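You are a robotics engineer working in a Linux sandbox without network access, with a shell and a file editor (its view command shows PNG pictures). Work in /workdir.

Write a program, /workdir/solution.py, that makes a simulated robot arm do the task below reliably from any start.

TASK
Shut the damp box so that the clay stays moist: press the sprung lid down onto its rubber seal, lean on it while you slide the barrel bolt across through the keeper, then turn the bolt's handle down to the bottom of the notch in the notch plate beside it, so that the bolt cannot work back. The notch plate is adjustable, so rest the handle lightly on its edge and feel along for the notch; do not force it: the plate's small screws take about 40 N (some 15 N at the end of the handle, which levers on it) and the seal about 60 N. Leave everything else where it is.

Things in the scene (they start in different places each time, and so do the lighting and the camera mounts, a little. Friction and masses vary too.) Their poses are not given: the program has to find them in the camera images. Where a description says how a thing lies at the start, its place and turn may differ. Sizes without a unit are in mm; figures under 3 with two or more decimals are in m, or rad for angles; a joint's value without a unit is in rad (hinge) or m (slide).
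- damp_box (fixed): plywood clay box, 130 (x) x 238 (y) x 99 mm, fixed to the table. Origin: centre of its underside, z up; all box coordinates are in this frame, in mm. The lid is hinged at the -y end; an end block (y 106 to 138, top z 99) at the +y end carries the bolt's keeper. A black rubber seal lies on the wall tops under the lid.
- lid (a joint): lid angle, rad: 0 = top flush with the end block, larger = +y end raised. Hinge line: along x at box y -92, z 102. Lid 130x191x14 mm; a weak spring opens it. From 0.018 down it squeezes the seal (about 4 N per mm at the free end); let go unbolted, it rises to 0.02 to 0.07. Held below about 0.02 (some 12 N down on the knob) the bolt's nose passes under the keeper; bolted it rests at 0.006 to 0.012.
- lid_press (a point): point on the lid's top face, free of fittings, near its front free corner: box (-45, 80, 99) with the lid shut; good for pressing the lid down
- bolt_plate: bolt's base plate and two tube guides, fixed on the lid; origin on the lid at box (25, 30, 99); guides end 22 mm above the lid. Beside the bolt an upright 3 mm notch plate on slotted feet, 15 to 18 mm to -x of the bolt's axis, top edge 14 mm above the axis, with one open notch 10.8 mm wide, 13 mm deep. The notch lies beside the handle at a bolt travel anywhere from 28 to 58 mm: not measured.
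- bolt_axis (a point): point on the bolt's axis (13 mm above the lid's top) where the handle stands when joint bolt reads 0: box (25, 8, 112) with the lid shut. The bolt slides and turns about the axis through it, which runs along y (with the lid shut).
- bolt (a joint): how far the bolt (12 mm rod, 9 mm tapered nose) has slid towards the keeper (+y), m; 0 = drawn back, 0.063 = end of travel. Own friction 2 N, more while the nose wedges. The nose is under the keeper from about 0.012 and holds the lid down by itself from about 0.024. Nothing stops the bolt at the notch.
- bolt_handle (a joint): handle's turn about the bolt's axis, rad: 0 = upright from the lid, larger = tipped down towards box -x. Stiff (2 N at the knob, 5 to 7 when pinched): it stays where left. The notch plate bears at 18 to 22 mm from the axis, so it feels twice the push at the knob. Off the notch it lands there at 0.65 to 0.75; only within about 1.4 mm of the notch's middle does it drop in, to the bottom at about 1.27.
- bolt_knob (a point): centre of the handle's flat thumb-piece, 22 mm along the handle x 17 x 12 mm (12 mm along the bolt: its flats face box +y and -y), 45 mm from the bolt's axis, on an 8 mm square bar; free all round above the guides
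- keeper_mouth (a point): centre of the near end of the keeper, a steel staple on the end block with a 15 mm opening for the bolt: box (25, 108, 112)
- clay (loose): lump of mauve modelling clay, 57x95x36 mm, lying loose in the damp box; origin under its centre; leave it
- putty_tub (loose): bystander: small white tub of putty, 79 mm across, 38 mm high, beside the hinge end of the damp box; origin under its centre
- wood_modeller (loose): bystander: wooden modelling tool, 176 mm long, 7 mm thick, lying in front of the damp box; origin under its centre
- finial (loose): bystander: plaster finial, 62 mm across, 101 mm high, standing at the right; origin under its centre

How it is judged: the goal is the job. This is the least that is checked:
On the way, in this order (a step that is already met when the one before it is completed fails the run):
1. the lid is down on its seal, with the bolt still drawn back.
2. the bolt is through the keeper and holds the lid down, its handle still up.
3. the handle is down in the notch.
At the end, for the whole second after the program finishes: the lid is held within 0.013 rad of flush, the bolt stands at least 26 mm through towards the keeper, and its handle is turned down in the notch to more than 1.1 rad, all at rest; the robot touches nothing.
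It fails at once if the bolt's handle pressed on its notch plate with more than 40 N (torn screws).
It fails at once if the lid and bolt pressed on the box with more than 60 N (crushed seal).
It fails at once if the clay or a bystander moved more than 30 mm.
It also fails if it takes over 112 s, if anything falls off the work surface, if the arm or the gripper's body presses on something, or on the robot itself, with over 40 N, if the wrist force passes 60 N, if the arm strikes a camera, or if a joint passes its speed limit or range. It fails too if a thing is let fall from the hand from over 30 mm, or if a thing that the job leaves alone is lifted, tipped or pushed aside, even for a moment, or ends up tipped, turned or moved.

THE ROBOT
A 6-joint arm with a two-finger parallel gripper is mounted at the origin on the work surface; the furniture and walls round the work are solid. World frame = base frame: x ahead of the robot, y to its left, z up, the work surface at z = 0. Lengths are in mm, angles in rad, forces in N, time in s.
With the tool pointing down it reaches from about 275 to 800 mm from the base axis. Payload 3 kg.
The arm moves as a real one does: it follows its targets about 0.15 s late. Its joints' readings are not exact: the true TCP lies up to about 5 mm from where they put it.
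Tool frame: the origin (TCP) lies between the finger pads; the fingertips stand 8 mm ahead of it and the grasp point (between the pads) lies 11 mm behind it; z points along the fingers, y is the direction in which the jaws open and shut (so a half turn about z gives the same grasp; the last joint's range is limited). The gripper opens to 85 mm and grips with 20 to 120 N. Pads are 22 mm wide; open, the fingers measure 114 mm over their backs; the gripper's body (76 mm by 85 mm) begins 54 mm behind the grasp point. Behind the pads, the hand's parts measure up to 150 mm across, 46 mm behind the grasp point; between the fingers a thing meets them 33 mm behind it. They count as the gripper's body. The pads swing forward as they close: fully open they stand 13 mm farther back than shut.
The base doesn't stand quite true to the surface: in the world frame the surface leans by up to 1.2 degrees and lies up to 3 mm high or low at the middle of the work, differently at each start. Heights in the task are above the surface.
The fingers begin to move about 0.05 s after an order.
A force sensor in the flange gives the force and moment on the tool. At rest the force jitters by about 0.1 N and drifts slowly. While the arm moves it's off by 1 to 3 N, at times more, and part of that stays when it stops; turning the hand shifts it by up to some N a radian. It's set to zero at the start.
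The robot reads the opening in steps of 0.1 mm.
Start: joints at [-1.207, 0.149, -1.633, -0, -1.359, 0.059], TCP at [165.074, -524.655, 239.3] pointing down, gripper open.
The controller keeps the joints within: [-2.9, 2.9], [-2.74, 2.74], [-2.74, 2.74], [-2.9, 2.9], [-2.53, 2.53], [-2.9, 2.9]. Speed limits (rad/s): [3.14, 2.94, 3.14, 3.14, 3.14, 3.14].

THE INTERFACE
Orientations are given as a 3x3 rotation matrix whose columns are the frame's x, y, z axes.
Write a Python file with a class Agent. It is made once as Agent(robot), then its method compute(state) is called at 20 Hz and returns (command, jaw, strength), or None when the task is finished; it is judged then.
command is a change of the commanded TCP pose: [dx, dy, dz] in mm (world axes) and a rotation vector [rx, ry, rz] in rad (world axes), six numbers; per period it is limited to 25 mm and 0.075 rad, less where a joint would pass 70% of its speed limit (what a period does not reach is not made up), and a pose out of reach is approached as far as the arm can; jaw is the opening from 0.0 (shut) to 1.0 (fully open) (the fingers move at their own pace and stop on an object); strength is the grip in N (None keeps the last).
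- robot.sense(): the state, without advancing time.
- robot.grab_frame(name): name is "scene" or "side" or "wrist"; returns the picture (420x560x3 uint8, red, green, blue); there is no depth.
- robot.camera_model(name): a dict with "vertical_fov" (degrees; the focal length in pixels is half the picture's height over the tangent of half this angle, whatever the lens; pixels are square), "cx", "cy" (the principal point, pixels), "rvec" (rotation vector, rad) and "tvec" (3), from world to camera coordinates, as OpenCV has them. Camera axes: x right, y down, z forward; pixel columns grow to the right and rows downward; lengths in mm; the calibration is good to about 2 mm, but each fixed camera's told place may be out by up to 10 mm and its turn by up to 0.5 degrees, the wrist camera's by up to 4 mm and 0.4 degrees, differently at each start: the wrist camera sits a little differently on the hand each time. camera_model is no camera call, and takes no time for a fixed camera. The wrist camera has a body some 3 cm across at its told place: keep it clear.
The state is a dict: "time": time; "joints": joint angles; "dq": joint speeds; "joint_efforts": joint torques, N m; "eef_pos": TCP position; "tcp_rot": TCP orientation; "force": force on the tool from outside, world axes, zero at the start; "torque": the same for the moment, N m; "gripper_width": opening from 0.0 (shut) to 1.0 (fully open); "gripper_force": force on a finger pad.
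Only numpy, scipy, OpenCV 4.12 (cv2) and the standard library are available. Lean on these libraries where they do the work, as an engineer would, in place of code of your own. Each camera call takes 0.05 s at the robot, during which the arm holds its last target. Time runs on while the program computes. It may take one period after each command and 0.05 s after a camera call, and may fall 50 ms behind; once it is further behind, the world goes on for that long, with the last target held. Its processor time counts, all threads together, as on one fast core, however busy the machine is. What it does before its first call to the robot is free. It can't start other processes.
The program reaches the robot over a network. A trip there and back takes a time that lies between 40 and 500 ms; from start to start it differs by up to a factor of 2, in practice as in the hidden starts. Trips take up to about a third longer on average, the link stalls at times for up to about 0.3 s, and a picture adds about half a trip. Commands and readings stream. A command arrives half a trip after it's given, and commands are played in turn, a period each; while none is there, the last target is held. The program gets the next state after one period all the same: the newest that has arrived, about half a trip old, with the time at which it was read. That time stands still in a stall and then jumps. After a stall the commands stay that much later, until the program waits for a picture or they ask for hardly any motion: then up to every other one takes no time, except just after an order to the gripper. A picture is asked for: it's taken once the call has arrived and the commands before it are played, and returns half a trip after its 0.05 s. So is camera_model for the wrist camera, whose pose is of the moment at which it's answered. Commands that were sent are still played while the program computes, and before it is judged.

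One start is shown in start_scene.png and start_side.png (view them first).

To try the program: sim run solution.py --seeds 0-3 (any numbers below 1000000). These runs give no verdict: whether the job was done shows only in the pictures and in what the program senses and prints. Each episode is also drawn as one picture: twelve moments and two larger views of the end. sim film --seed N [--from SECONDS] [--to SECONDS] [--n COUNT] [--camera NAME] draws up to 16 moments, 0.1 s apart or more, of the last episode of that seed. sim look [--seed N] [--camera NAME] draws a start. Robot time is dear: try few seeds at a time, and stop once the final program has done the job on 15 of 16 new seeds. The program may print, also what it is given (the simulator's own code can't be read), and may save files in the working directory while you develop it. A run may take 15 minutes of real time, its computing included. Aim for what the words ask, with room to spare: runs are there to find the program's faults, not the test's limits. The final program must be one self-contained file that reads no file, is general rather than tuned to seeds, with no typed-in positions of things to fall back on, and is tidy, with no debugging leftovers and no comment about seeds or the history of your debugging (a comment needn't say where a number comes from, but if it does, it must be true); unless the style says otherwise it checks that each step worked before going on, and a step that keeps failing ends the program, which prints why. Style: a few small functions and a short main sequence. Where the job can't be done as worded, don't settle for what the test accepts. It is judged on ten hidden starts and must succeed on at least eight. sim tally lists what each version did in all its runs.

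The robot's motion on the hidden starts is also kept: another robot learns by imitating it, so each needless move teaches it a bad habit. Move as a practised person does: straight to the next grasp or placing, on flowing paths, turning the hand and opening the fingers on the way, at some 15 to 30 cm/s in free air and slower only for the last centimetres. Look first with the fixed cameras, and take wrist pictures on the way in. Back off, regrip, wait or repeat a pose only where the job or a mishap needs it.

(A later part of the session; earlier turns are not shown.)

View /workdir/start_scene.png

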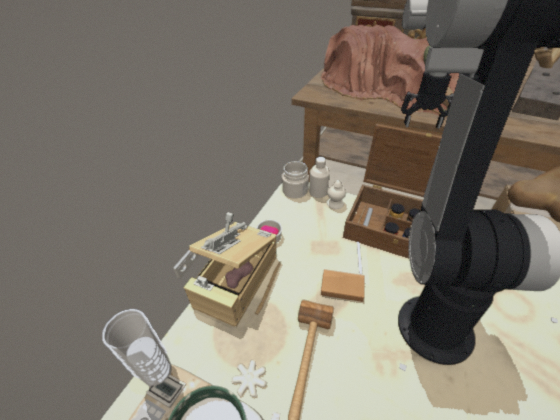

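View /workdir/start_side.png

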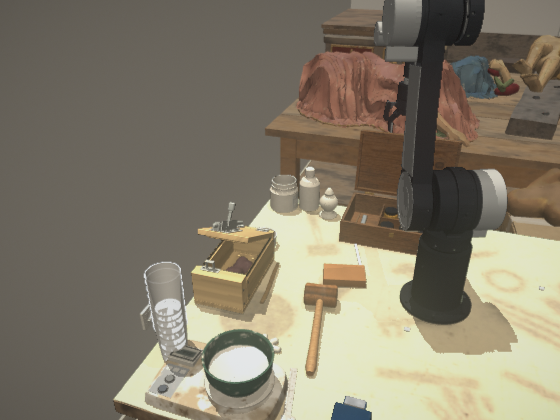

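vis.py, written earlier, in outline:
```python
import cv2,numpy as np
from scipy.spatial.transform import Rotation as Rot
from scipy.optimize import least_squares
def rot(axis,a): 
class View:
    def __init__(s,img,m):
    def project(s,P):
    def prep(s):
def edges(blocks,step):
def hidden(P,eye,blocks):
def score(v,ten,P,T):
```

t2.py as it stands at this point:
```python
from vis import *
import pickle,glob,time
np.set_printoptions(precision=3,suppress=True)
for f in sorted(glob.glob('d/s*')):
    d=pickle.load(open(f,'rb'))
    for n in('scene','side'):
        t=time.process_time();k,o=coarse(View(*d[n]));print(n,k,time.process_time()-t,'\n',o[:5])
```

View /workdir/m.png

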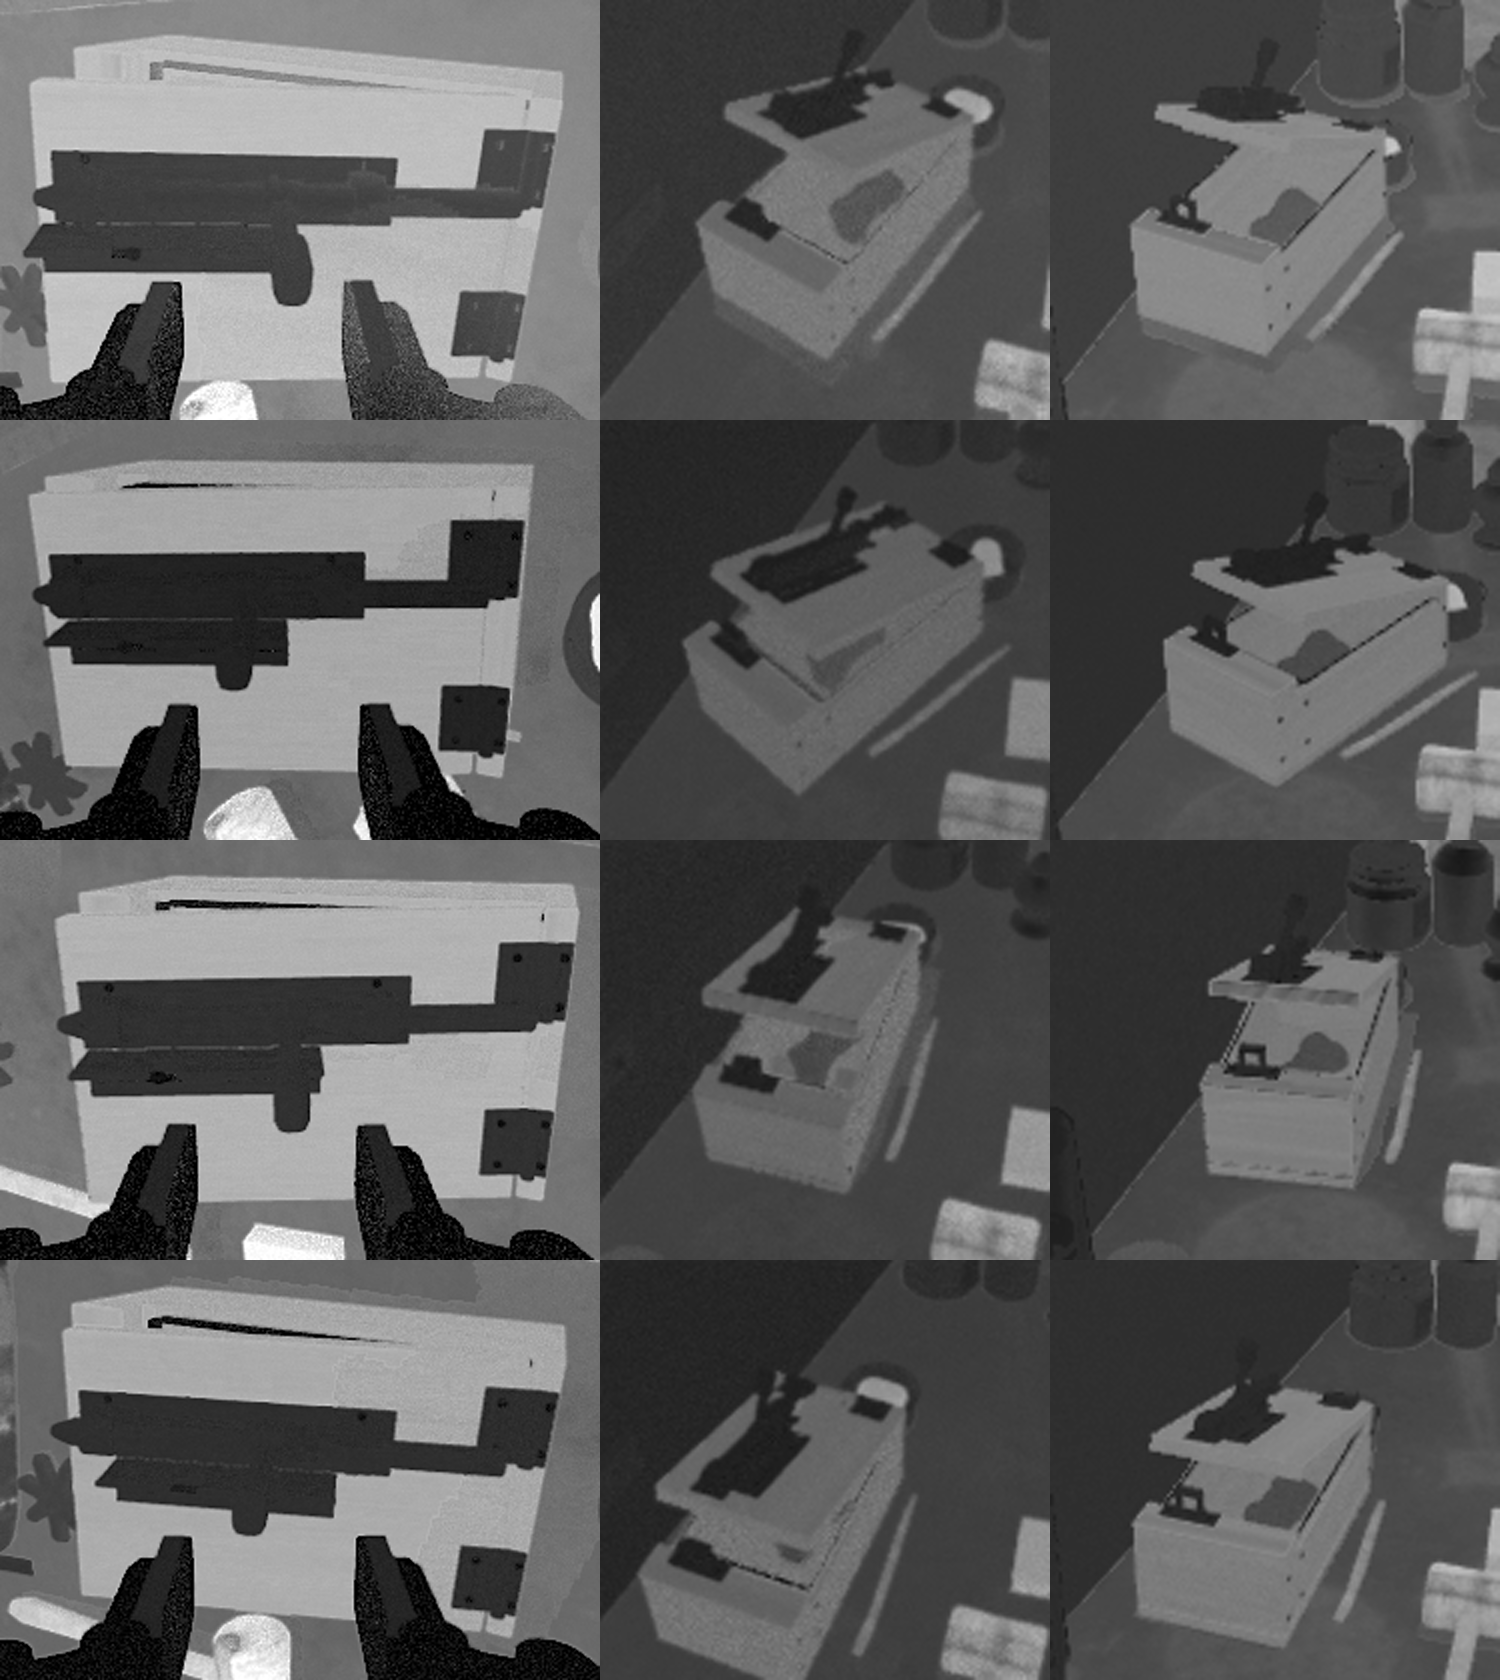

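```bash
cd /workdir; cat > vis.py <<'E'
import itertools
import cv2
import numpy as np
from scipy.optimize import least_squares
from scipy.spatial.transform import Rotation

X, Y, Z = np.eye(3)
HINGE = np.array([0., -92, 102])
BOLT_AXIS = np.array([25., 8, 112])
BOX, LID, BOLT = range(3)
OTHER, WOOD, UNSURE = 0, 1, 2
PARTS = [
    (BOX, WOOD, (-65, -106, 0), (65, 106, 83)),
    (BOX, WOOD, (-65, 106, 0), (65, 138, 99)),
    (BOX, WOOD, (-65, -106, 0), (65, -93, 99)),
    (LID, WOOD, (-65, -92, 85), (65, 99, 99)),
    (LID, UNSURE, (-10, -92, 99), (42, 105, 126)),
]

def turn(axis, angle):
    return Rotation.from_rotvec(axis * angle).as_matrix()

def frames(q):
    box = turn(Z, q[3]) @ Rotation.from_rotvec([q[4], q[5], 0]).as_matrix()
    lid = box @ turn(X, q[6])
    bolt = lid @ turn(Y, -q[8])
    lid_at = q[:3] + (box - lid) @ HINGE
    return (box, q[:3]), (lid, lid_at), (bolt, lid_at + (lid - bolt) @ BOLT_AXIS + lid @ Y * q[7])

class View:
    def __init__(self, image, model):
        self.image = image
        self.focal = len(image) / 2 / np.tan(np.radians(model["vertical_fov"]) / 2)
        self.centre = np.array([model["cx"], model["cy"]])
        self.rot = Rotation.from_rotvec(model["rvec"]).as_matrix()
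        self.eye = -self.rot.T @ model["tvec"]
        log = np.log(image.astype(np.float32) + 6)
        self.warmth = cv2.GaussianBlur(log[..., 0] - log[..., 2], (0, 0), 0.7)
    def project(self, points):
        seen = (points - self.eye) @ self.rot.T
        return seen[..., :2] / seen[..., 2:] * self.focal + self.centre
    def rays(self, pixels):
        flat = (pixels - self.centre) / self.focal
        return np.concatenate([flat, np.ones_like(flat[..., :1])], -1) @ self.rot

def cast(view, q, pixels):
    rays, poses = view.rays(pixels), frames(q)
    depth, kind = np.full(len(rays), np.inf), np.full(len(rays), OTHER)
    for frame, material, low, high in PARTS:
        rot, at = poses[frame]
        ends = (np.array([low, high]) - (view.eye - at) @ rot)[:, None] / (rays @ rot + 1e-12)
        near = ends.min(0).max(1)
        hit = (near < ends.max(0).min(1)) & (near < depth)
        depth[hit], kind[hit] = near[hit], material
    return kind, depth

def edge_samples():
    rows = []
    for frame, material, low, high in PARTS:
        if material == UNSURE: continue
        corners = np.array(list(itertools.product(*zip(low, high))), float)
        for a, b in itertools.combinations(corners, 2):
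            if np.count_nonzero(a - b) == 1:
                length = np.linalg.norm(b - a)
                n = int(np.clip(length / 2, 2, 24))
                rows += [(frame, *(a + (b - a) * (i + .5) / n), *((b - a) / length)) for i in range(n)]
    rows = np.array(rows)
    return rows[:, 0].astype(int), rows[:, 1:4], rows[:, 4:]

def place(q, frame, points):
    rot, at = map(np.array, zip(*frames(q)))
    return np.einsum("nij,nj->ni", rot[frame], points) + at[frame]

def outline(view, q):
    frame, points, along = edge_samples()
    world = place(q, frame, points)
    pixels = view.project(world)
    normal = (view.project(place(q, frame, points + along)) - pixels)[:, ::-1] * [1, -1]
    normal /= np.linalg.norm(normal, axis=1, keepdims=True)
    left, right = (cast(view, q, pixels + side * normal)[0] for side in (.3, -.3))
    left2, right2 = (cast(view, q, pixels + side * normal)[0] for side in (2.5, -2.5))
    keep = (left + right == WOOD)&(left==left2)&(right==right2)
    normal *= (left - right)[:, None]
    return frame[keep], points[keep], pixels[keep], normal[keep]

def find_steps(image, pixels, normal, reach):
    offsets = np.arange(-reach - 1, reach + 1.1, .5)
    line = pixels[:, None] + normal[:, None] * offsets[:, None]
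    values = cv2.remap(image, line.astype(np.float32), None, cv2.INTER_LINEAR, borderMode=cv2.BORDER_REPLICATE)
    rise = np.maximum(values[:, 2:] - values[:, :-2], 0)
    offsets=offsets[1:-1]
    best = (rise*(1-.5*(offsets/reach)**2)).argmax(1)
    weight = rise**2 * (abs(offsets - offsets[best][:, None]) <= 1.5) + 1e-12
    shift = weight @ offsets / weight.sum(1)
    return pixels + normal * shift[:, None], rise[np.arange(len(best)),best]

def refine(view, q, spread, reaches):
    prior = q
    for reach in reaches:
        frame, points, pixels, normal = outline(view, q)
        found, rise = find_steps(view.warmth, pixels, normal, reach)
        ok = rise > .03
        def misfit(p):
            return ((view.project(place(p, frame, points)) - found) * normal).sum(1)
        q = least_squares(lambda p: np.r_[misfit(p)[ok], (p - prior) / spread], q, loss="soft_l1" if reach>3 else "cauchy", f_scale=.5, x_scale=spread, max_nfev=8).x
    return q, np.mean(ok & (abs(misfit(q)) < 1)), (found,misfit(q),ok)

def match(view, q, scale):
    poses = frames(q)
    hulls = [view.project(np.array(list(itertools.product(*zip(low, high)))) @ poses[frame][0].T + poses[frame][1]) * scale for frame, _, low, high in PARTS]
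    corner = np.floor(np.vstack(hulls).min(0)) - 5
    size = (np.vstack(hulls).max(0) - corner + 6).astype(int)
    sketch = np.zeros(size[::-1], np.float32)
    for hull, part in zip(hulls, PARTS):
        cv2.fillConvexPoly(sketch, cv2.convexHull(np.int32((hull - corner) * 8)), {WOOD:1,OTHER:-.5,UNSURE:0.}[part[1]], shift=3)
    small = cv2.resize(view.warmth, None, fx=scale, fy=scale, interpolation=cv2.INTER_AREA)
    _, score, _, at = cv2.minMaxLoc(cv2.matchTemplate(small, sketch, cv2.TM_CCOEFF_NORMED))
    middle = q[:3] + 70 * Z
    ray = view.rays(view.project(middle) + (at - corner) / scale)
    return score, np.r_[view.eye + ray * (middle - view.eye)[2] / ray[2] - 70 * Z, q[3:]]

def find_box(view):
    q = np.array([500., 0, 0, 0, 0, 0, .4, 0, 0])
    for yaws,lids in ((np.arange(-.8,.81,.2),[.3,.55]),(np.arange(-.2,.21,.1),np.arange(.1,.9,.1))):
        score, q = max((match(view, np.r_[q[:3], q[3] + yaw, 0, 0, lid, 0, 0], .5) for yaw in yaws for lid in lids), key=lambda m: m[0])
    return score,q
E
cat > t2.py <<'E'
from vis import *
import pickle,glob,time
np.set_printoptions(precision=3,suppress=True,linewidth=200)
def draw(v,q,dbg,box,k):
    x0,y0,x1,y1=box
    im=cv2.resize(v.image[y0:y1,x0:x1,::-1],None,fx=k,fy=k,interpolation=cv2.INTER_CUBIC)
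    for p in outline(v,q)[2]: cv2.circle(im,tuple(np.int32((p-[x0,y0]+.5)*k)),1,(0,255,0),-1)
    for p,e,ok in zip(*dbg):
        if abs(e)>1 or not ok:cv2.circle(im,tuple(np.int32((p-[x0,y0]+.5)*k)),1,(0,0,255),-1)
    return im
if __name__=='__main__':
  rows=[];rect=[]
  for f in sorted(glob.glob('d/w*')):
    sh,log=pickle.load(open(f,'rb'));row=[]
    for i in (1,0):
        v=View(*sh[i][1:3]);t=time.process_time();s,q=find_box(v);t1=time.process_time()
        q2,fit,dbg=refine(v,q,np.array([20,20,2,.2,.005,.005,.2,1e-3,1e-3]),(6,3));print(sh[i][0],'%.2f'%s,q,q2,'%.2f'%fit,t1-t,time.process_time()-t1)
        row.append(draw(v,q2,dbg,(180,180,330,320),3))
    for i in (3,4):
        v=View(*sh[i][1:3]);s,q=match(v,q2,.5)
        q,fit,dbg=refine(v,q,np.array([20,20,20,.2,.02,.02,.2,1e-3,1e-3]),(10,5,3,2));print('  wrist %.2f'%s,q,'%.2f'%fit)
    row.append(draw(v,q,dbg,(140,120,440,330),2));rows.append(np.hstack(row))
    yy,xx=np.meshgrid(np.arange(120,-120,-.25),np.arange(75,-75,-.25));R,t=frames(q)[1]
    u=v.project(np.dstack([xx,yy,xx*0+100])@R.T+t).astype(np.float32)
    im=cv2.remap(v.image[...,::-1].copy(),u,None,cv2.INTER_CUBIC)
    rect.append(im)
  cv2.imwrite('m.png',np.vstack(rows));cv2.imwrite('r.png',np.vstack([np.hstack(rect[:2]),np.hstack(rect[2:4])]))
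E
OMP_NUM_THREADS=1 python3 t2.py
```

View /workdir/m.png

View /workdir/r.png

```text
side 0.76 [474.273  -9.343   0.     -0.1     0.      0.      0.5     0.      0.   ] [484.53  -31.845 -20.041  -0.128   0.003   0.031   0.488   0.      0.   ] 0.84 0.11028892700000004 0.05674131199999999
scene 0.71 [485.464  -7.33    0.     -0.      0.      0.      0.5     0.      0.   ] [488.904 -14.309 -19.767  -0.119   0.      0.031   0.489   0.      0.   ] 0.87 0.06363878300000003 0.027601310999999962
  wrist 0.51 [478.742  46.103   1.122  -0.115   0.123  -0.014   0.34    0.      0.   ] 0.35
  wrist 0.46 [589.444  20.707 -17.771   0.063  -0.      0.032   0.409   0.      0.   ] 0.04
side 0.66 [447.703  12.849   0.     -0.      0.      0.      0.4     0.      0.   ] [467.557 -38.389 -29.435  -0.063   0.039  -0.      0.354   0.      0.   ] 0.30 0.06350697699999985 0.03095091399999994
scene 0.65 [437.725 -32.103   0.     -0.3     0.      0.      0.3     0.      0.   ] [437.102 -33.475  -9.783  -0.36    0.003   0.033   0.31    0.      0.   ] 0.88 0.06236039900000012 0.029574164999999875
  wrist 0.56 [451.544  27.427  28.445  -0.33    0.166   0.035   0.183   0.      0.   ] 0.43
  wrist 0.48 [464.565  57.845  33.401  -0.33   -0.027   0.028   0.195   0.      0.   ] 0.21
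side 0.77 [491.66  -23.195   0.      0.2     0.      0.      0.4     0.      0.   ] [497.505 -31.948 -14.81    0.173   0.026  -0.003   0.379   0.      0.   ] 0.95 0.07201435700000003 0.04161512099999998
scene 0.73 [473.862 -20.067   0.      0.2     0.      0.      0.4     0.      0.   ] [481.559 -27.892 -14.28    0.173   0.008   0.001   0.375   0.      0.   ] 0.93 0.10183604300000004 0.050222356999999995
  wrist 0.54 [471.526  14.907   1.671   0.155   0.119  -0.216   0.212   0.      0.   ] 0.45
  wrist 0.46 [429.556  94.693 -19.744   0.221   0.013  -0.006   0.365   0.      0.   ] 0.15
side 0.75 [478.987  44.263   0.      0.1     0.      0.      0.3     0.      0.   ] [484.514  37.716 -10.725   0.086   0.009  -0.001   0.299   0.      0.   ] 0.95 0.09604646699999986 0.029410245999999862
scene 0.75 [480.609  53.364   0.      0.2     0.      0.      0.3     0.      0.   ] [482.466  54.268 -11.598   0.101   0.     -0.011   0.289   0.      0.   ] 0.95 0.06499144899999987 0.02836485100000008
  wrist 0.50 [467.061 106.633   0.609   0.097   0.119  -0.019   0.363   0.      0.   ] 0.40
  wrist 0.39 [561.874 101.61  -15.603   0.134  -0.001  -0.011   0.195   0.      0.   ] 0.16
```

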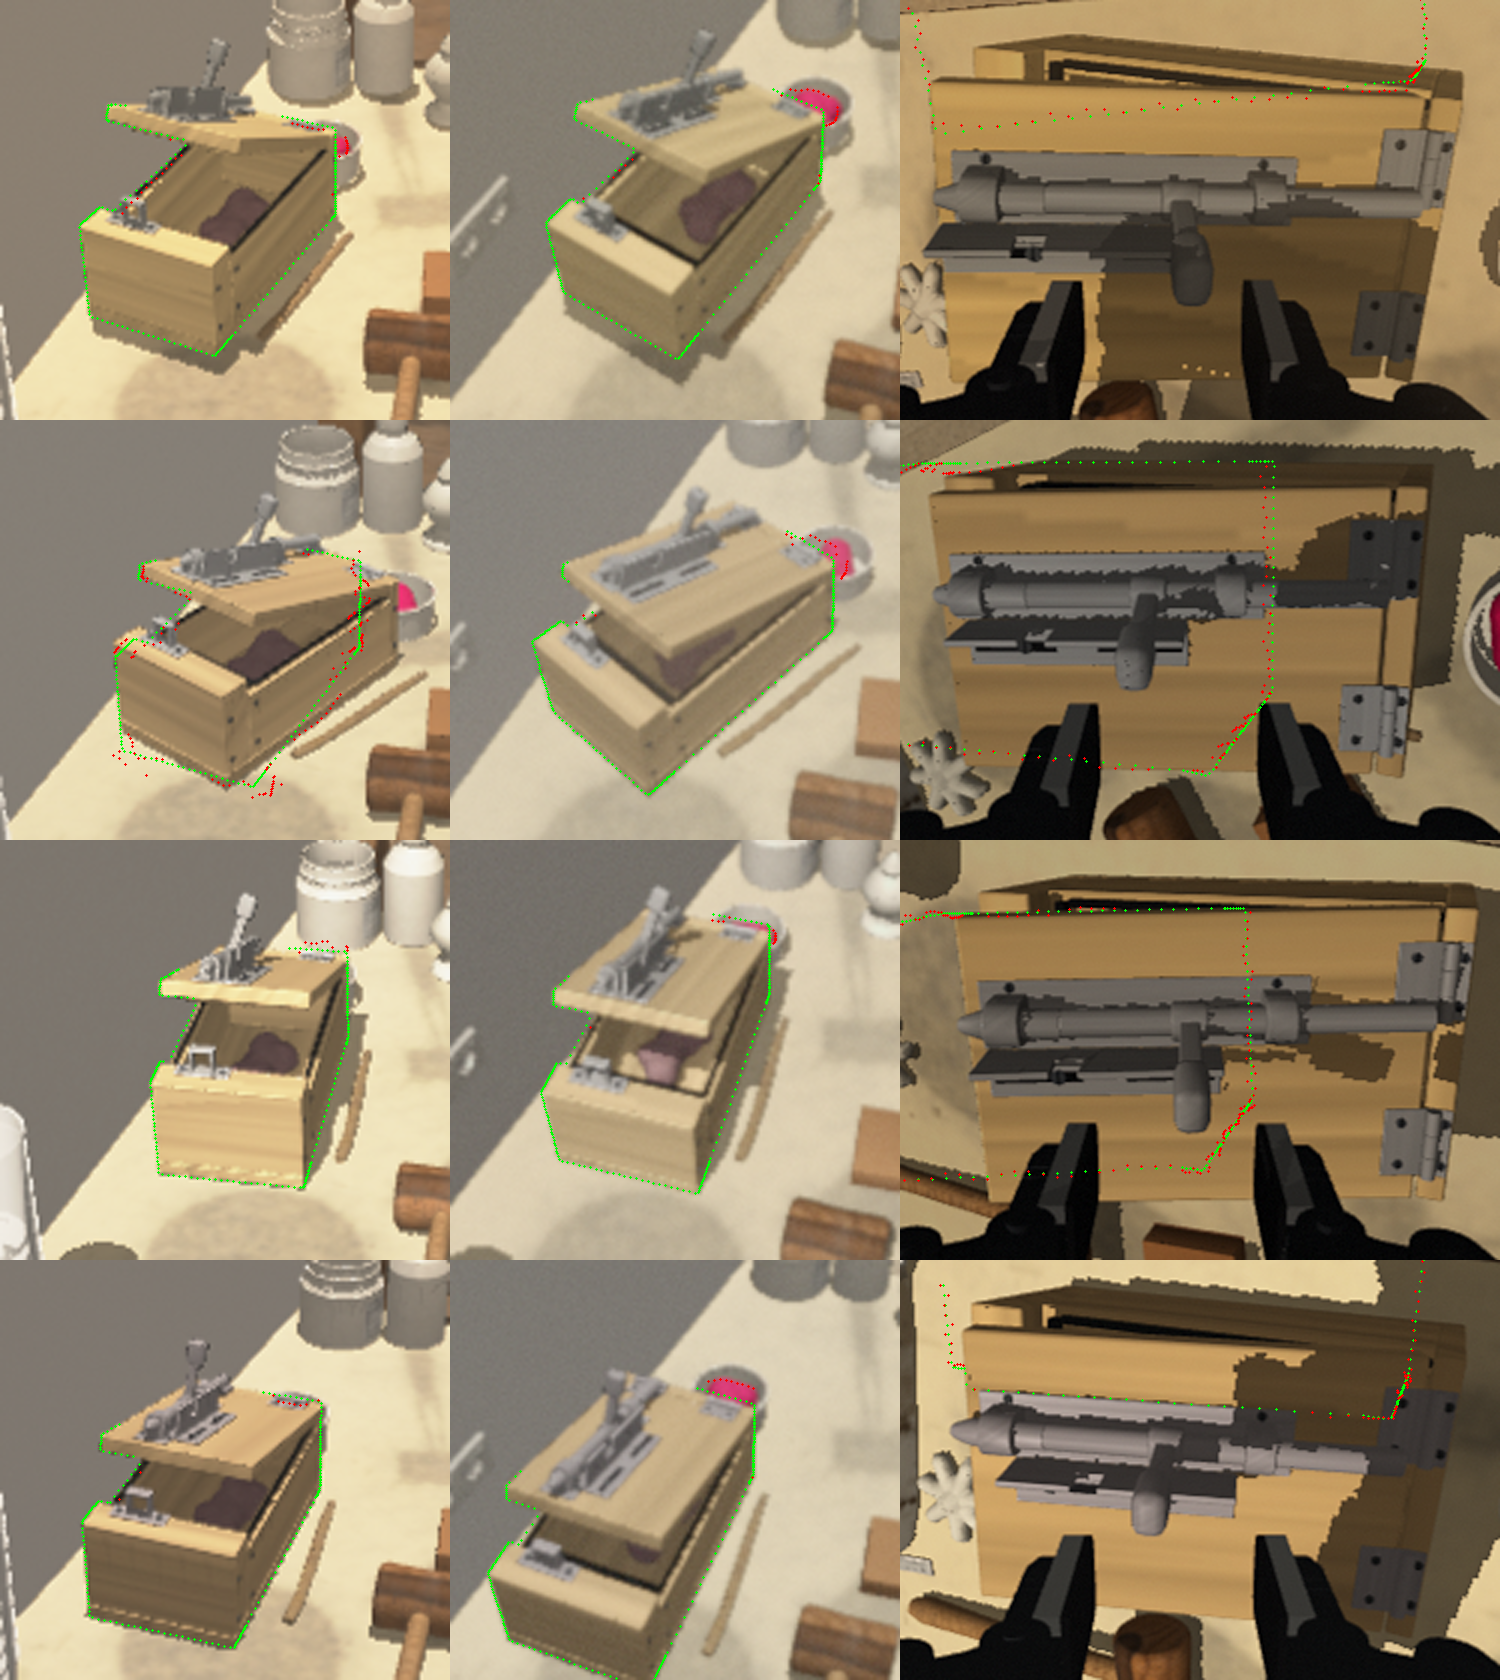

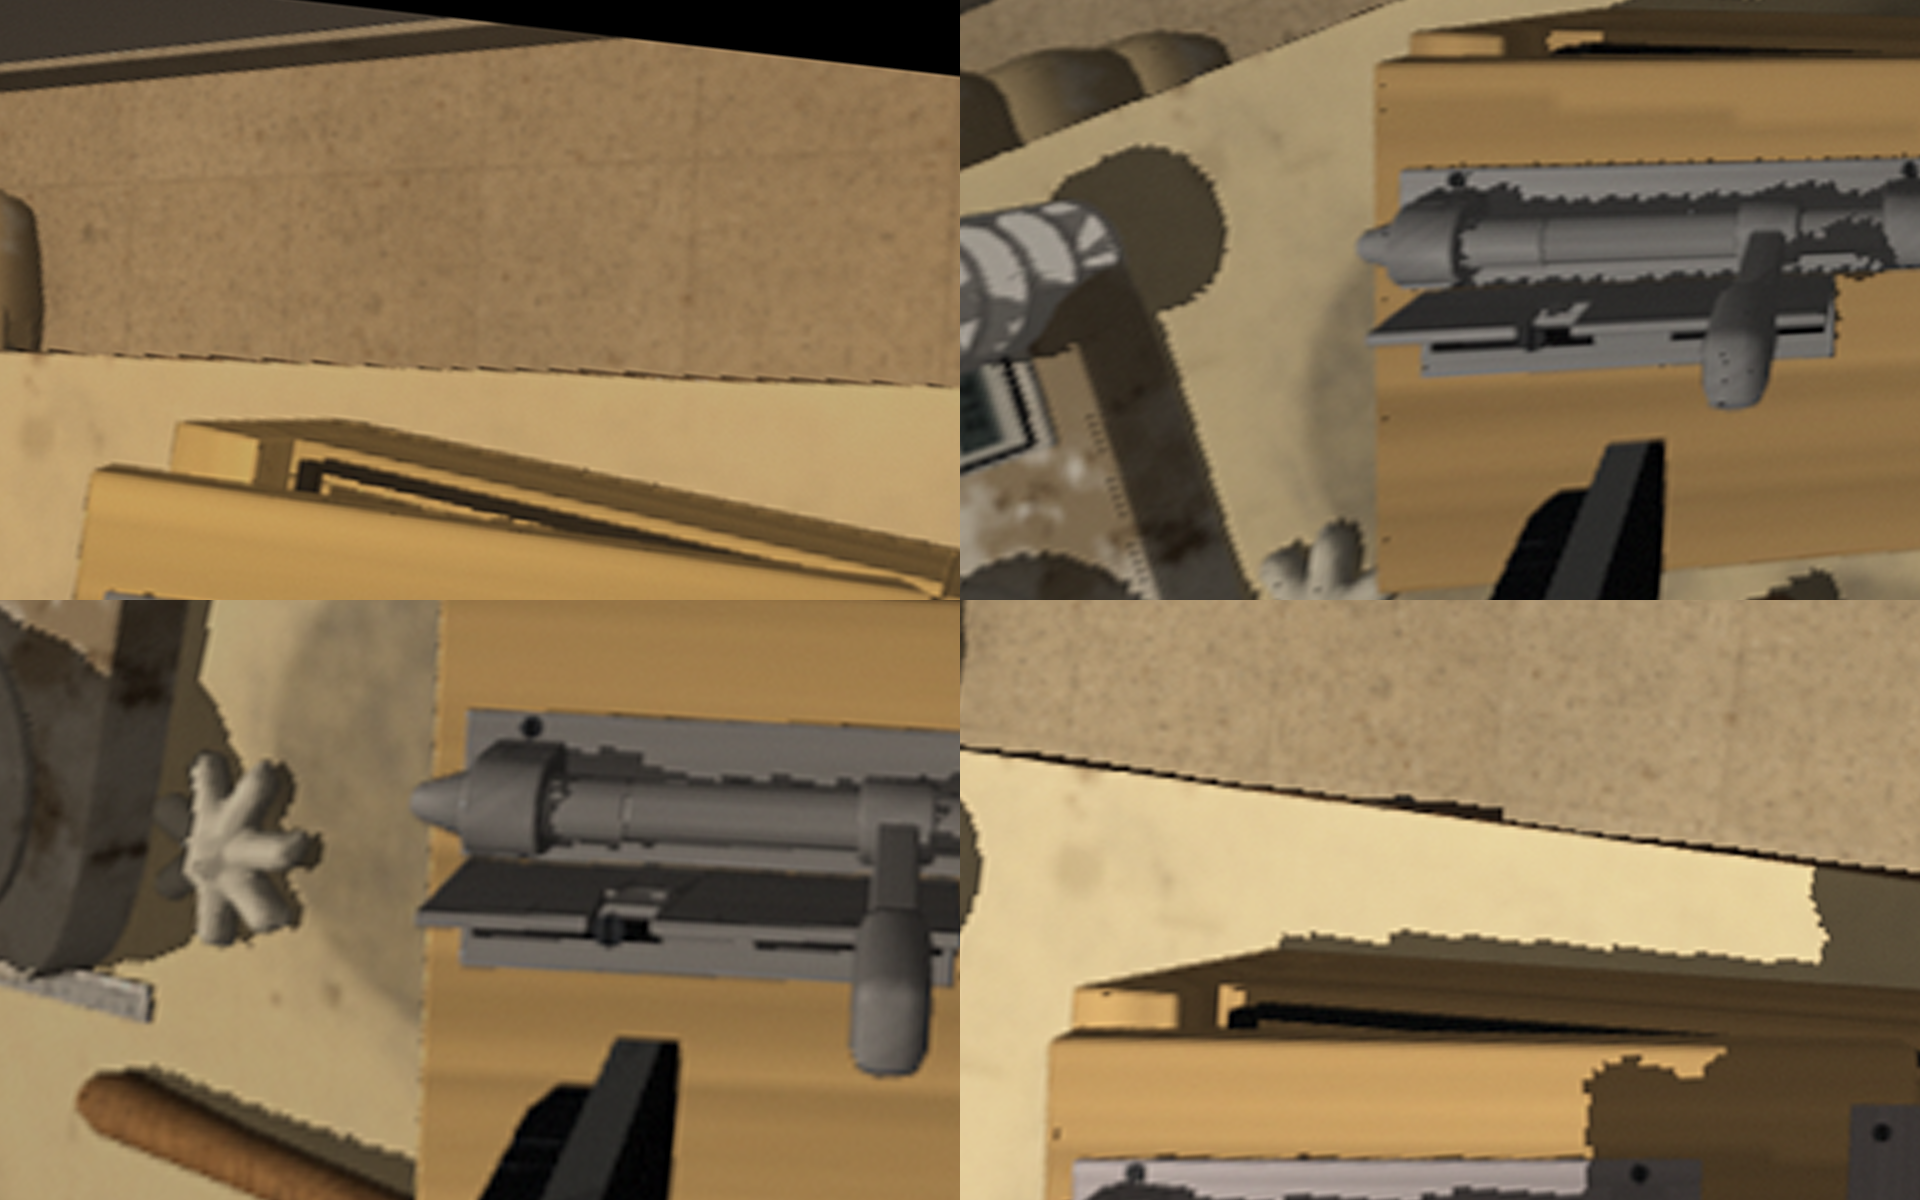

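```bash
cd /workdir; sed -i 's/-106, 0)/-100, 0)/' vis.py
python3 - <<'E'
s=open('vis.py').read()
s=s.replace('''        q = least_squares(lambda p: np.r_[misfit(p)[ok], (p - prior) / spread], q, loss="soft_l1" if reach>3 else "cauchy", f_scale=.5, x_scale=spread, max_nfev=8).x''','''        def cost(p):
            e = misfit(p)[ok]
            return np.r_[2 * e / np.sqrt(1 + (e * 4 / reach) ** 2), (p - prior) / spread]
        q = least_squares(cost, q, x_scale=spread, max_nfev=8).x''')
open('vis.py','w').write(s)
s=open('t2.py').read()
s=s.replace("s,q=match(v,q2,.5)","q=q2 if i==3 else q").replace("(10,5,3,2)","(16,10,5,3,2)")
open('t2.py','w').write(s)
E
OMP_NUM_THREADS=1 python3 t2.py
```

View /workdir/r.png

```text
side 0.77 [470.622  -0.254   0.     -0.1     0.      0.      0.5     0.      0.   ] [478.206 -17.649  -5.205  -0.125  -0.003   0.006   0.464   0.      0.   ] 0.83 0.07510676700000002 0.03339148799999997
scene 0.71 [485.464  -7.33    0.     -0.      0.      0.      0.5     0.      0.   ] [485.347  -9.121  -8.232  -0.119  -0.006   0.002   0.476   0.      0.   ] 0.87 0.06448463500000001 0.03158394799999997
  wrist 0.71 [474.717  -1.379   2.189  -0.119   0.001   0.051   0.514   0.      0.   ] 0.78
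  wrist 0.71 [473.988  -1.441   1.997  -0.119  -0.004   0.021   0.52    0.      0.   ] 0.76
side 0.67 [437.589   9.386   0.     -0.1     0.      0.      0.4     0.      0.   ] [434.499 -14.599  -3.685  -0.321   0.001   0.003   0.294   0.      0.   ] 0.66 0.06474237599999999 0.03146632699999996
scene 0.67 [437.725 -32.103   0.     -0.3     0.      0.      0.3     0.      0.   ] [434.022 -30.085  -1.211  -0.366  -0.007   0.004   0.301   0.      0.   ] 0.91 0.06282550100000006 0.031103389999999953
  wrist 0.67 [435.742 -18.195   4.198  -0.346   0.016   0.028   0.325   0.      0.   ] 0.86
  wrist 0.67 [434.769 -18.923   1.618  -0.346   0.012   0.008   0.356   0.      0.   ] 0.80
side 0.78 [491.66  -23.195   0.      0.2     0.      0.      0.4     0.      0.   ] [494.449 -26.822  -6.37    0.171   0.001  -0.006   0.372   0.      0.   ] 0.95 0.06593700300000016 0.03169551299999984
scene 0.75 [473.862 -20.067   0.      0.2     0.      0.      0.4     0.      0.   ] [478.48  -24.384  -5.121   0.176  -0.001  -0.005   0.368   0.      0.   ] 0.93 0.0633519290000002 0.030729913999999914
  wrist 0.75 [476.997 -30.759  -2.521   0.168   0.019   0.003   0.374   0.      0.   ] 0.81
  wrist 0.75 [476.056 -29.984  -2.943   0.168   0.011   0.003   0.445   0.      0.   ] 0.80
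side 0.75 [478.987  44.263   0.      0.1     0.      0.      0.3     0.      0.   ] [481.178  42.759  -3.872   0.083  -0.002  -0.007   0.293   0.      0.   ] 0.94 0.06470364699999998 0.030370580000000036
scene 0.75 [480.609  53.364   0.      0.2     0.      0.      0.3     0.      0.   ] [480.267  55.842  -6.63    0.098  -0.004  -0.012   0.285   0.      0.   ] 0.95 0.06325821999999981 0.030525898999999912
  wrist 0.75 [472.663  60.356  -1.303   0.096   0.022  -0.013   0.286   0.      0.   ] 0.85
  wrist 0.75 [471.759  60.521  -0.28    0.095   0.01   -0.019   0.339   0.      0.   ] 0.78
```

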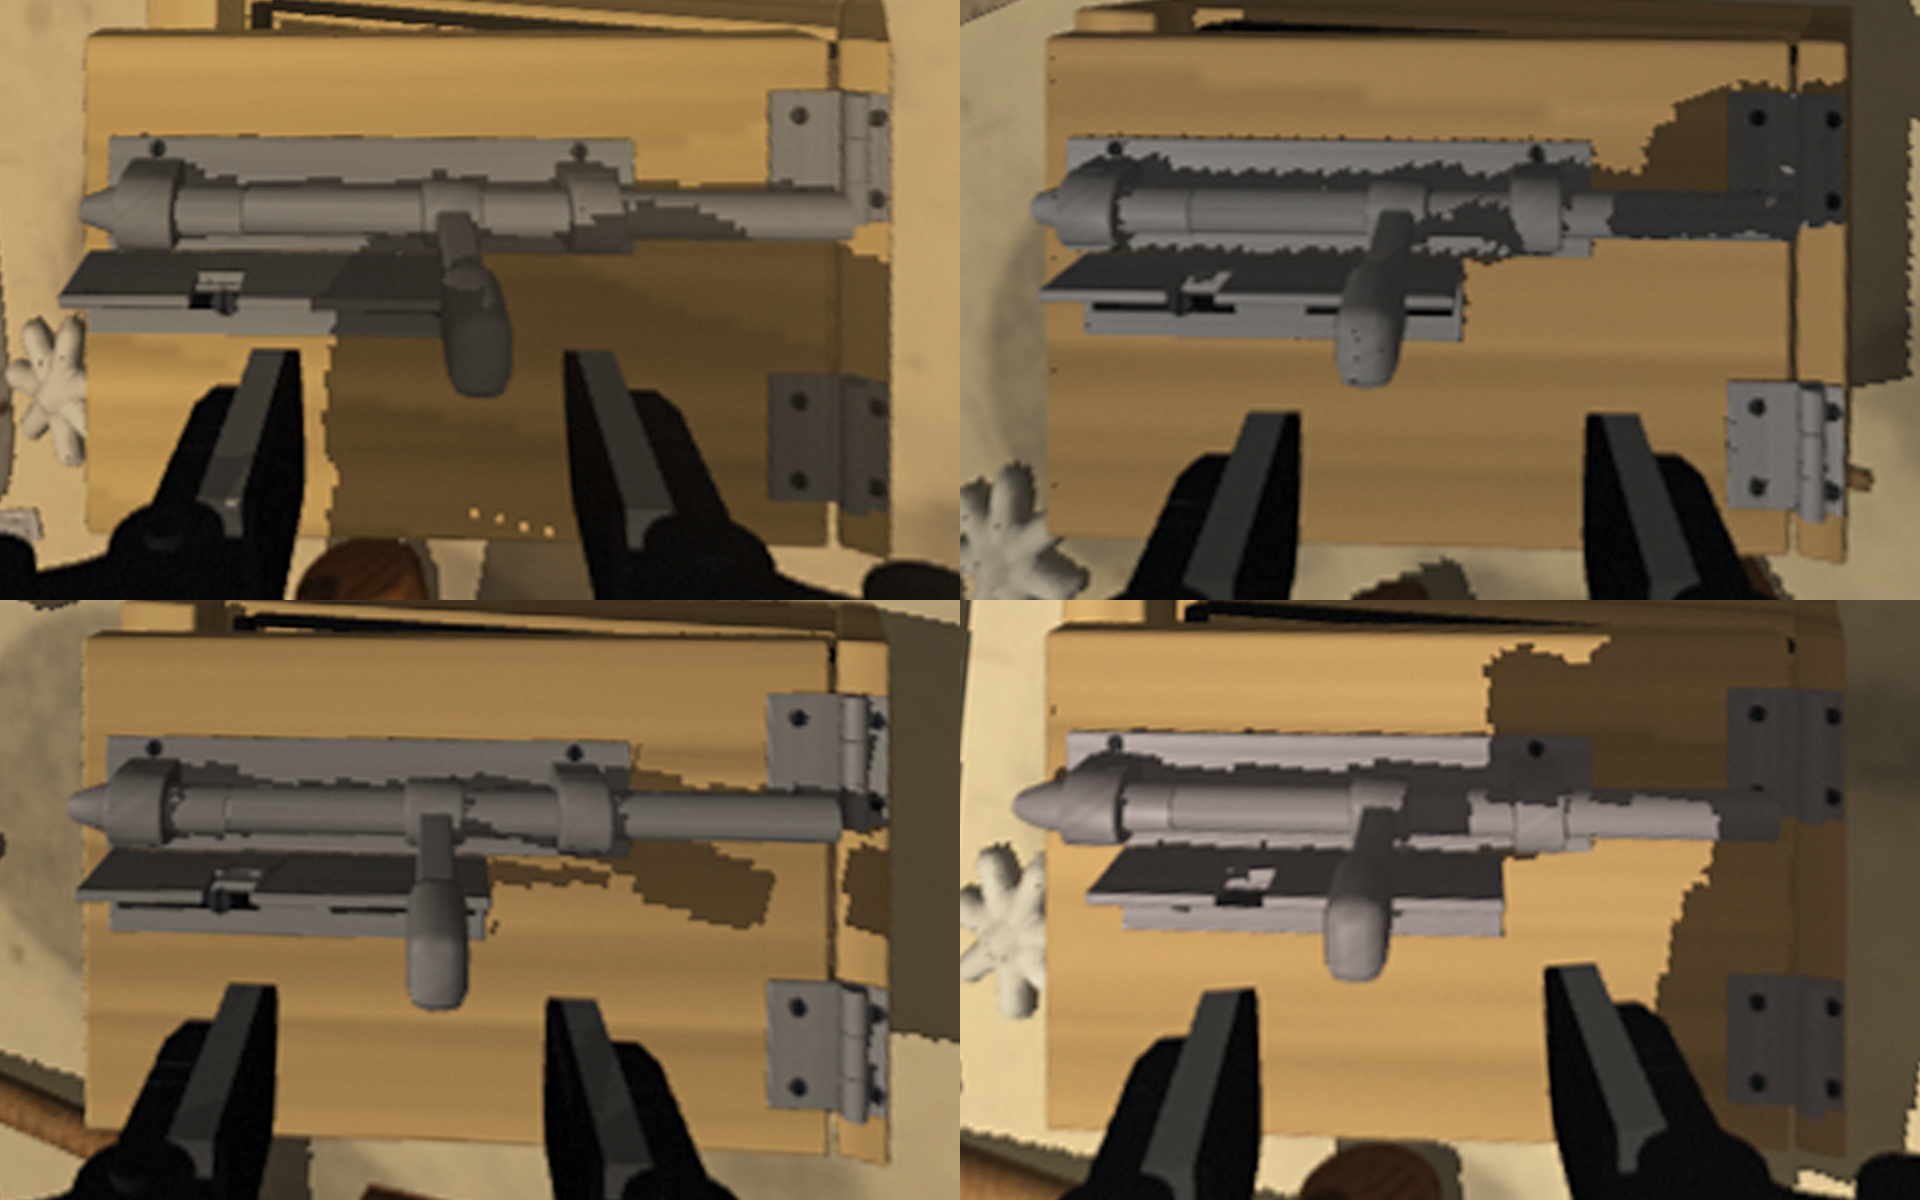

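```bash
cd /workdir; cat > t3.py <<'E'
from vis import *
import pickle,glob
np.set_printoptions(precision=2,suppress=True,linewidth=200)
fs=sorted(glob.glob('d/w*'))
def line(v,a,b,img):
    a,b=np.array(a,float),np.array(b,float);p=a+(b-a)*np.linspace(0,1,80)[:,None];n=(b-a)[::-1]*[-1,1]/np.linalg.norm(b-a);N=np.tile(n,(80,1))
    f,r=find_steps(img,p,N,6);e=(f-p)@n;t=np.linspace(-1,1,80)
    c=least_squares(lambda c:np.polyval(c,t)-e,[0,0,0],loss='cauchy',f_scale=.4).x;print(c,np.median(abs(np.polyval(c,t)-e)))
for k,a,b in[(2,(70,62),(555,146)),(3,(90,67),(555,133)),(0,(90,129),(555,92))]:
    sh,_=pickle.load(open(fs[k],'rb'));v=View(*sh[3][1:3]);line(v,a,b,v.image[...,1].astype(np.float32))
sh,_=pickle.load(open(fs[0],'rb'));v=View(*sh[0][1:3]);line(v,(170,328),(285,178),v.image[...,1].astype(np.float32))
E
python3 t3.py
```

```text
[-0.01 -3.14 -0.51] 0.09523215690368474
[-0.12  3.03  3.13] 0.11369411990843048
[ 0.06 -0.74 -0.12] 0.15935360451870162
[ 0.24  1.32 -0.29] 0.23278935295965947
```

```bash
cd /workdir; cat > t4.py <<'E'
import vis
from vis import *
from t2 import draw
import pickle,glob
np.set_printoptions(precision=3,suppress=True,linewidth=200)
D=dict(l0=-88,l1=99,b0=-102,wz=83,r1=-91,rz=99,k1=138,px0=11.,px1=41,py0=-38,py1=93,hx0=20,hx1=52,hy=-72,bw=65,lw=65)
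names=list(D);d0=np.array(list(D.values()),float)
def setp(d):
    g=dict(zip(names,d));globals().update(g)
    vis.PARTS[:]=[(BOX,WOOD,(-bw,b0,0),(bw,106,wz)),(BOX,WOOD,(-bw,106,0),(bw,k1,99)),(BOX,WOOD,(-bw,b0,0),(bw,r1,rz)),
     (LID,WOOD,(-lw,l0,85),(lw,l1,99)),(LID,OTHER,(px0,py0,99),(px1,py1,101)),
     (LID,OTHER,(hx0,-92,99),(hx1,hy,100.5)),(LID,OTHER,(-hx1,-92,99),(-hx0,hy,100.5)),
     (BOX,UNSURE,(19,-104,97),(53,-86,106)),(BOX,UNSURE,(-53,-104,97),(-19,-86,106)),
     (LID,UNSURE,(19,-90,104),(31,108,118)),(LID,UNSURE,(-7,-15,99),(11,112,103)),(LID,UNSURE,(7,-15,99),(10,112,127)),(LID,UNSURE,(15,0,110),(35,22,170)),(LID,UNSURE,(16,76,101),(34,92,121))]
def samples():
    rows=[]
    for frame, material, low, high in vis.PARTS:
        if material==UNSURE: continue
        c=np.array(list(itertools.product(*zip(low, high))), float)
        for a,b in itertools.combinations(c,2):
            if np.count_nonzero(a-b)==1:
                L=np.linalg.norm(b-a);n=24 if L>50 else 8 if L>9.5 else 1
                t=(np.arange(n)[:,None]+.5)/n
                rows.append(np.c_[np.full(n,frame),a+(b-a)*t,np.tile((b-a)/L,(n,1))])
    rows=np.vstack(rows);return rows[:,0].astype(int),rows[:,1:4],rows[:,4:]
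vis.edge_samples=samples
setp(d0)
V=[];Q=[]
for f in sorted(glob.glob('d/w*')):
    sh,log=pickle.load(open(f,'rb'));v=View(*sh[0][1:3]);s,q=find_box(v);q,fit,_=refine(v,q,np.array([20,20,2,.2,.005,.005,.2,1e-3,1e-3]),(6,3))
    v=View(*sh[3][1:3]);q,fit,_=refine(v,q,np.array([20,20,20,.2,.02,.02,.1,1e-3,1e-3]),(16,10,5));print(q,fit)
    V.append([View(*sh[i][1:3]) for i in(3,4)]);Q.append(q[:7])
x=np.r_[d0,np.ravel(Q)];n=len(d0)
for reach in(6,4,3,2,2):
    setp(x[:n]);fr,pts,_=samples();obs=[]
    for k in range(len(V)):
        for v in V[k]:
            q=np.r_[x[n+7*k:n+7*k+7],0,0];f,p,u,N=outline(v,q);idx=[np.flatnonzero((pts==a).all(1)&(fr==b))[0] for a,b in zip(p,f)]
            fd,r=find_steps(v.warmth,u,N,reach);dark=cv2.erode(v.image.max(2),np.ones((5,5)))[fd[:,1].astype(int),fd[:,0].astype(int)]<25;ok=(r>.03)&~dark;obs.append((k,v,np.array(idx)[ok],fd[ok],N[ok]))
    def res(x):
        setp(x[:n]);fr,pts,_=samples()
        return np.concatenate([((v.project(place(np.r_[x[n+7*k:n+7*k+7],0,0],fr[i],pts[i]))-fd)*N).sum(1) for k,v,i,fd,N in obs]+[(x[:n]-d0)*.1])
    r=least_squares(res,x,loss='cauchy',f_scale=reach/5,x_scale='jac',max_nfev=15);x=r.x;print(np.median(abs(r.fun)),dict(zip(names,x[:n].round(1).tolist())))
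print(x[n:].reshape(-1,7));setp(x[:n])
ims=[];rect=[]
for k in range(4):
    q=np.r_[x[n+7*k:n+7*k+7],0,0];v=V[k][1];q,fit,dbg=refine(v,q,np.array([20,20,20,.2,.02,.02,.1,1e-3,1e-3]),(3,2));print(q,fit)
    ims.append(draw(v,q,dbg,(140,120,440,330),3))
cv2.imwrite('m.png',np.vstack([np.hstack(ims[:2]),np.hstack(ims[2:4])]))
E
OMP_NUM_THREADS=1 python3 t4.py
```

View /workdir/m.png

```text
[474.618   0.863  -1.333  -0.12    0.002   0.021   0.571   0.      0.   ] 0.8068669527896996
[436.354 -16.082   2.117  -0.347   0.034   0.002   0.35    0.      0.   ] 0.8641975308641975
[476.346 -28.25   -3.683   0.166   0.018  -0.001   0.455   0.      0.   ] 0.86
[472.274  62.574  -1.329   0.094   0.024  -0.017   0.345   0.      0.   ] 0.8713235294117647
Traceback (most recent call last):
  File "/workdir/t4.py", line 43, in <module>
    r=least_squares(res,x,loss='cauchy',f_scale=reach/5,x_scale='jac',max_nfev=15);x=r.x;print(np.median(abs(r.fun)),dict(zip(names,x[:n].round(1).tolist())))
  File "/workdir/t4.py", line 42, in res
    return np.concatenate([((v.project(place(np.r_[x[n+7*k:n+7*k+7],0,0],fr[i],pts[i]))-fd)*N).sum(1) for k,v,i,fd,N in obs]+[(x[:n]-d0)*.1])
                                                                         ~~^^^
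IndexError: index 1200 is out of bounds for axis 0 with size 1200
```

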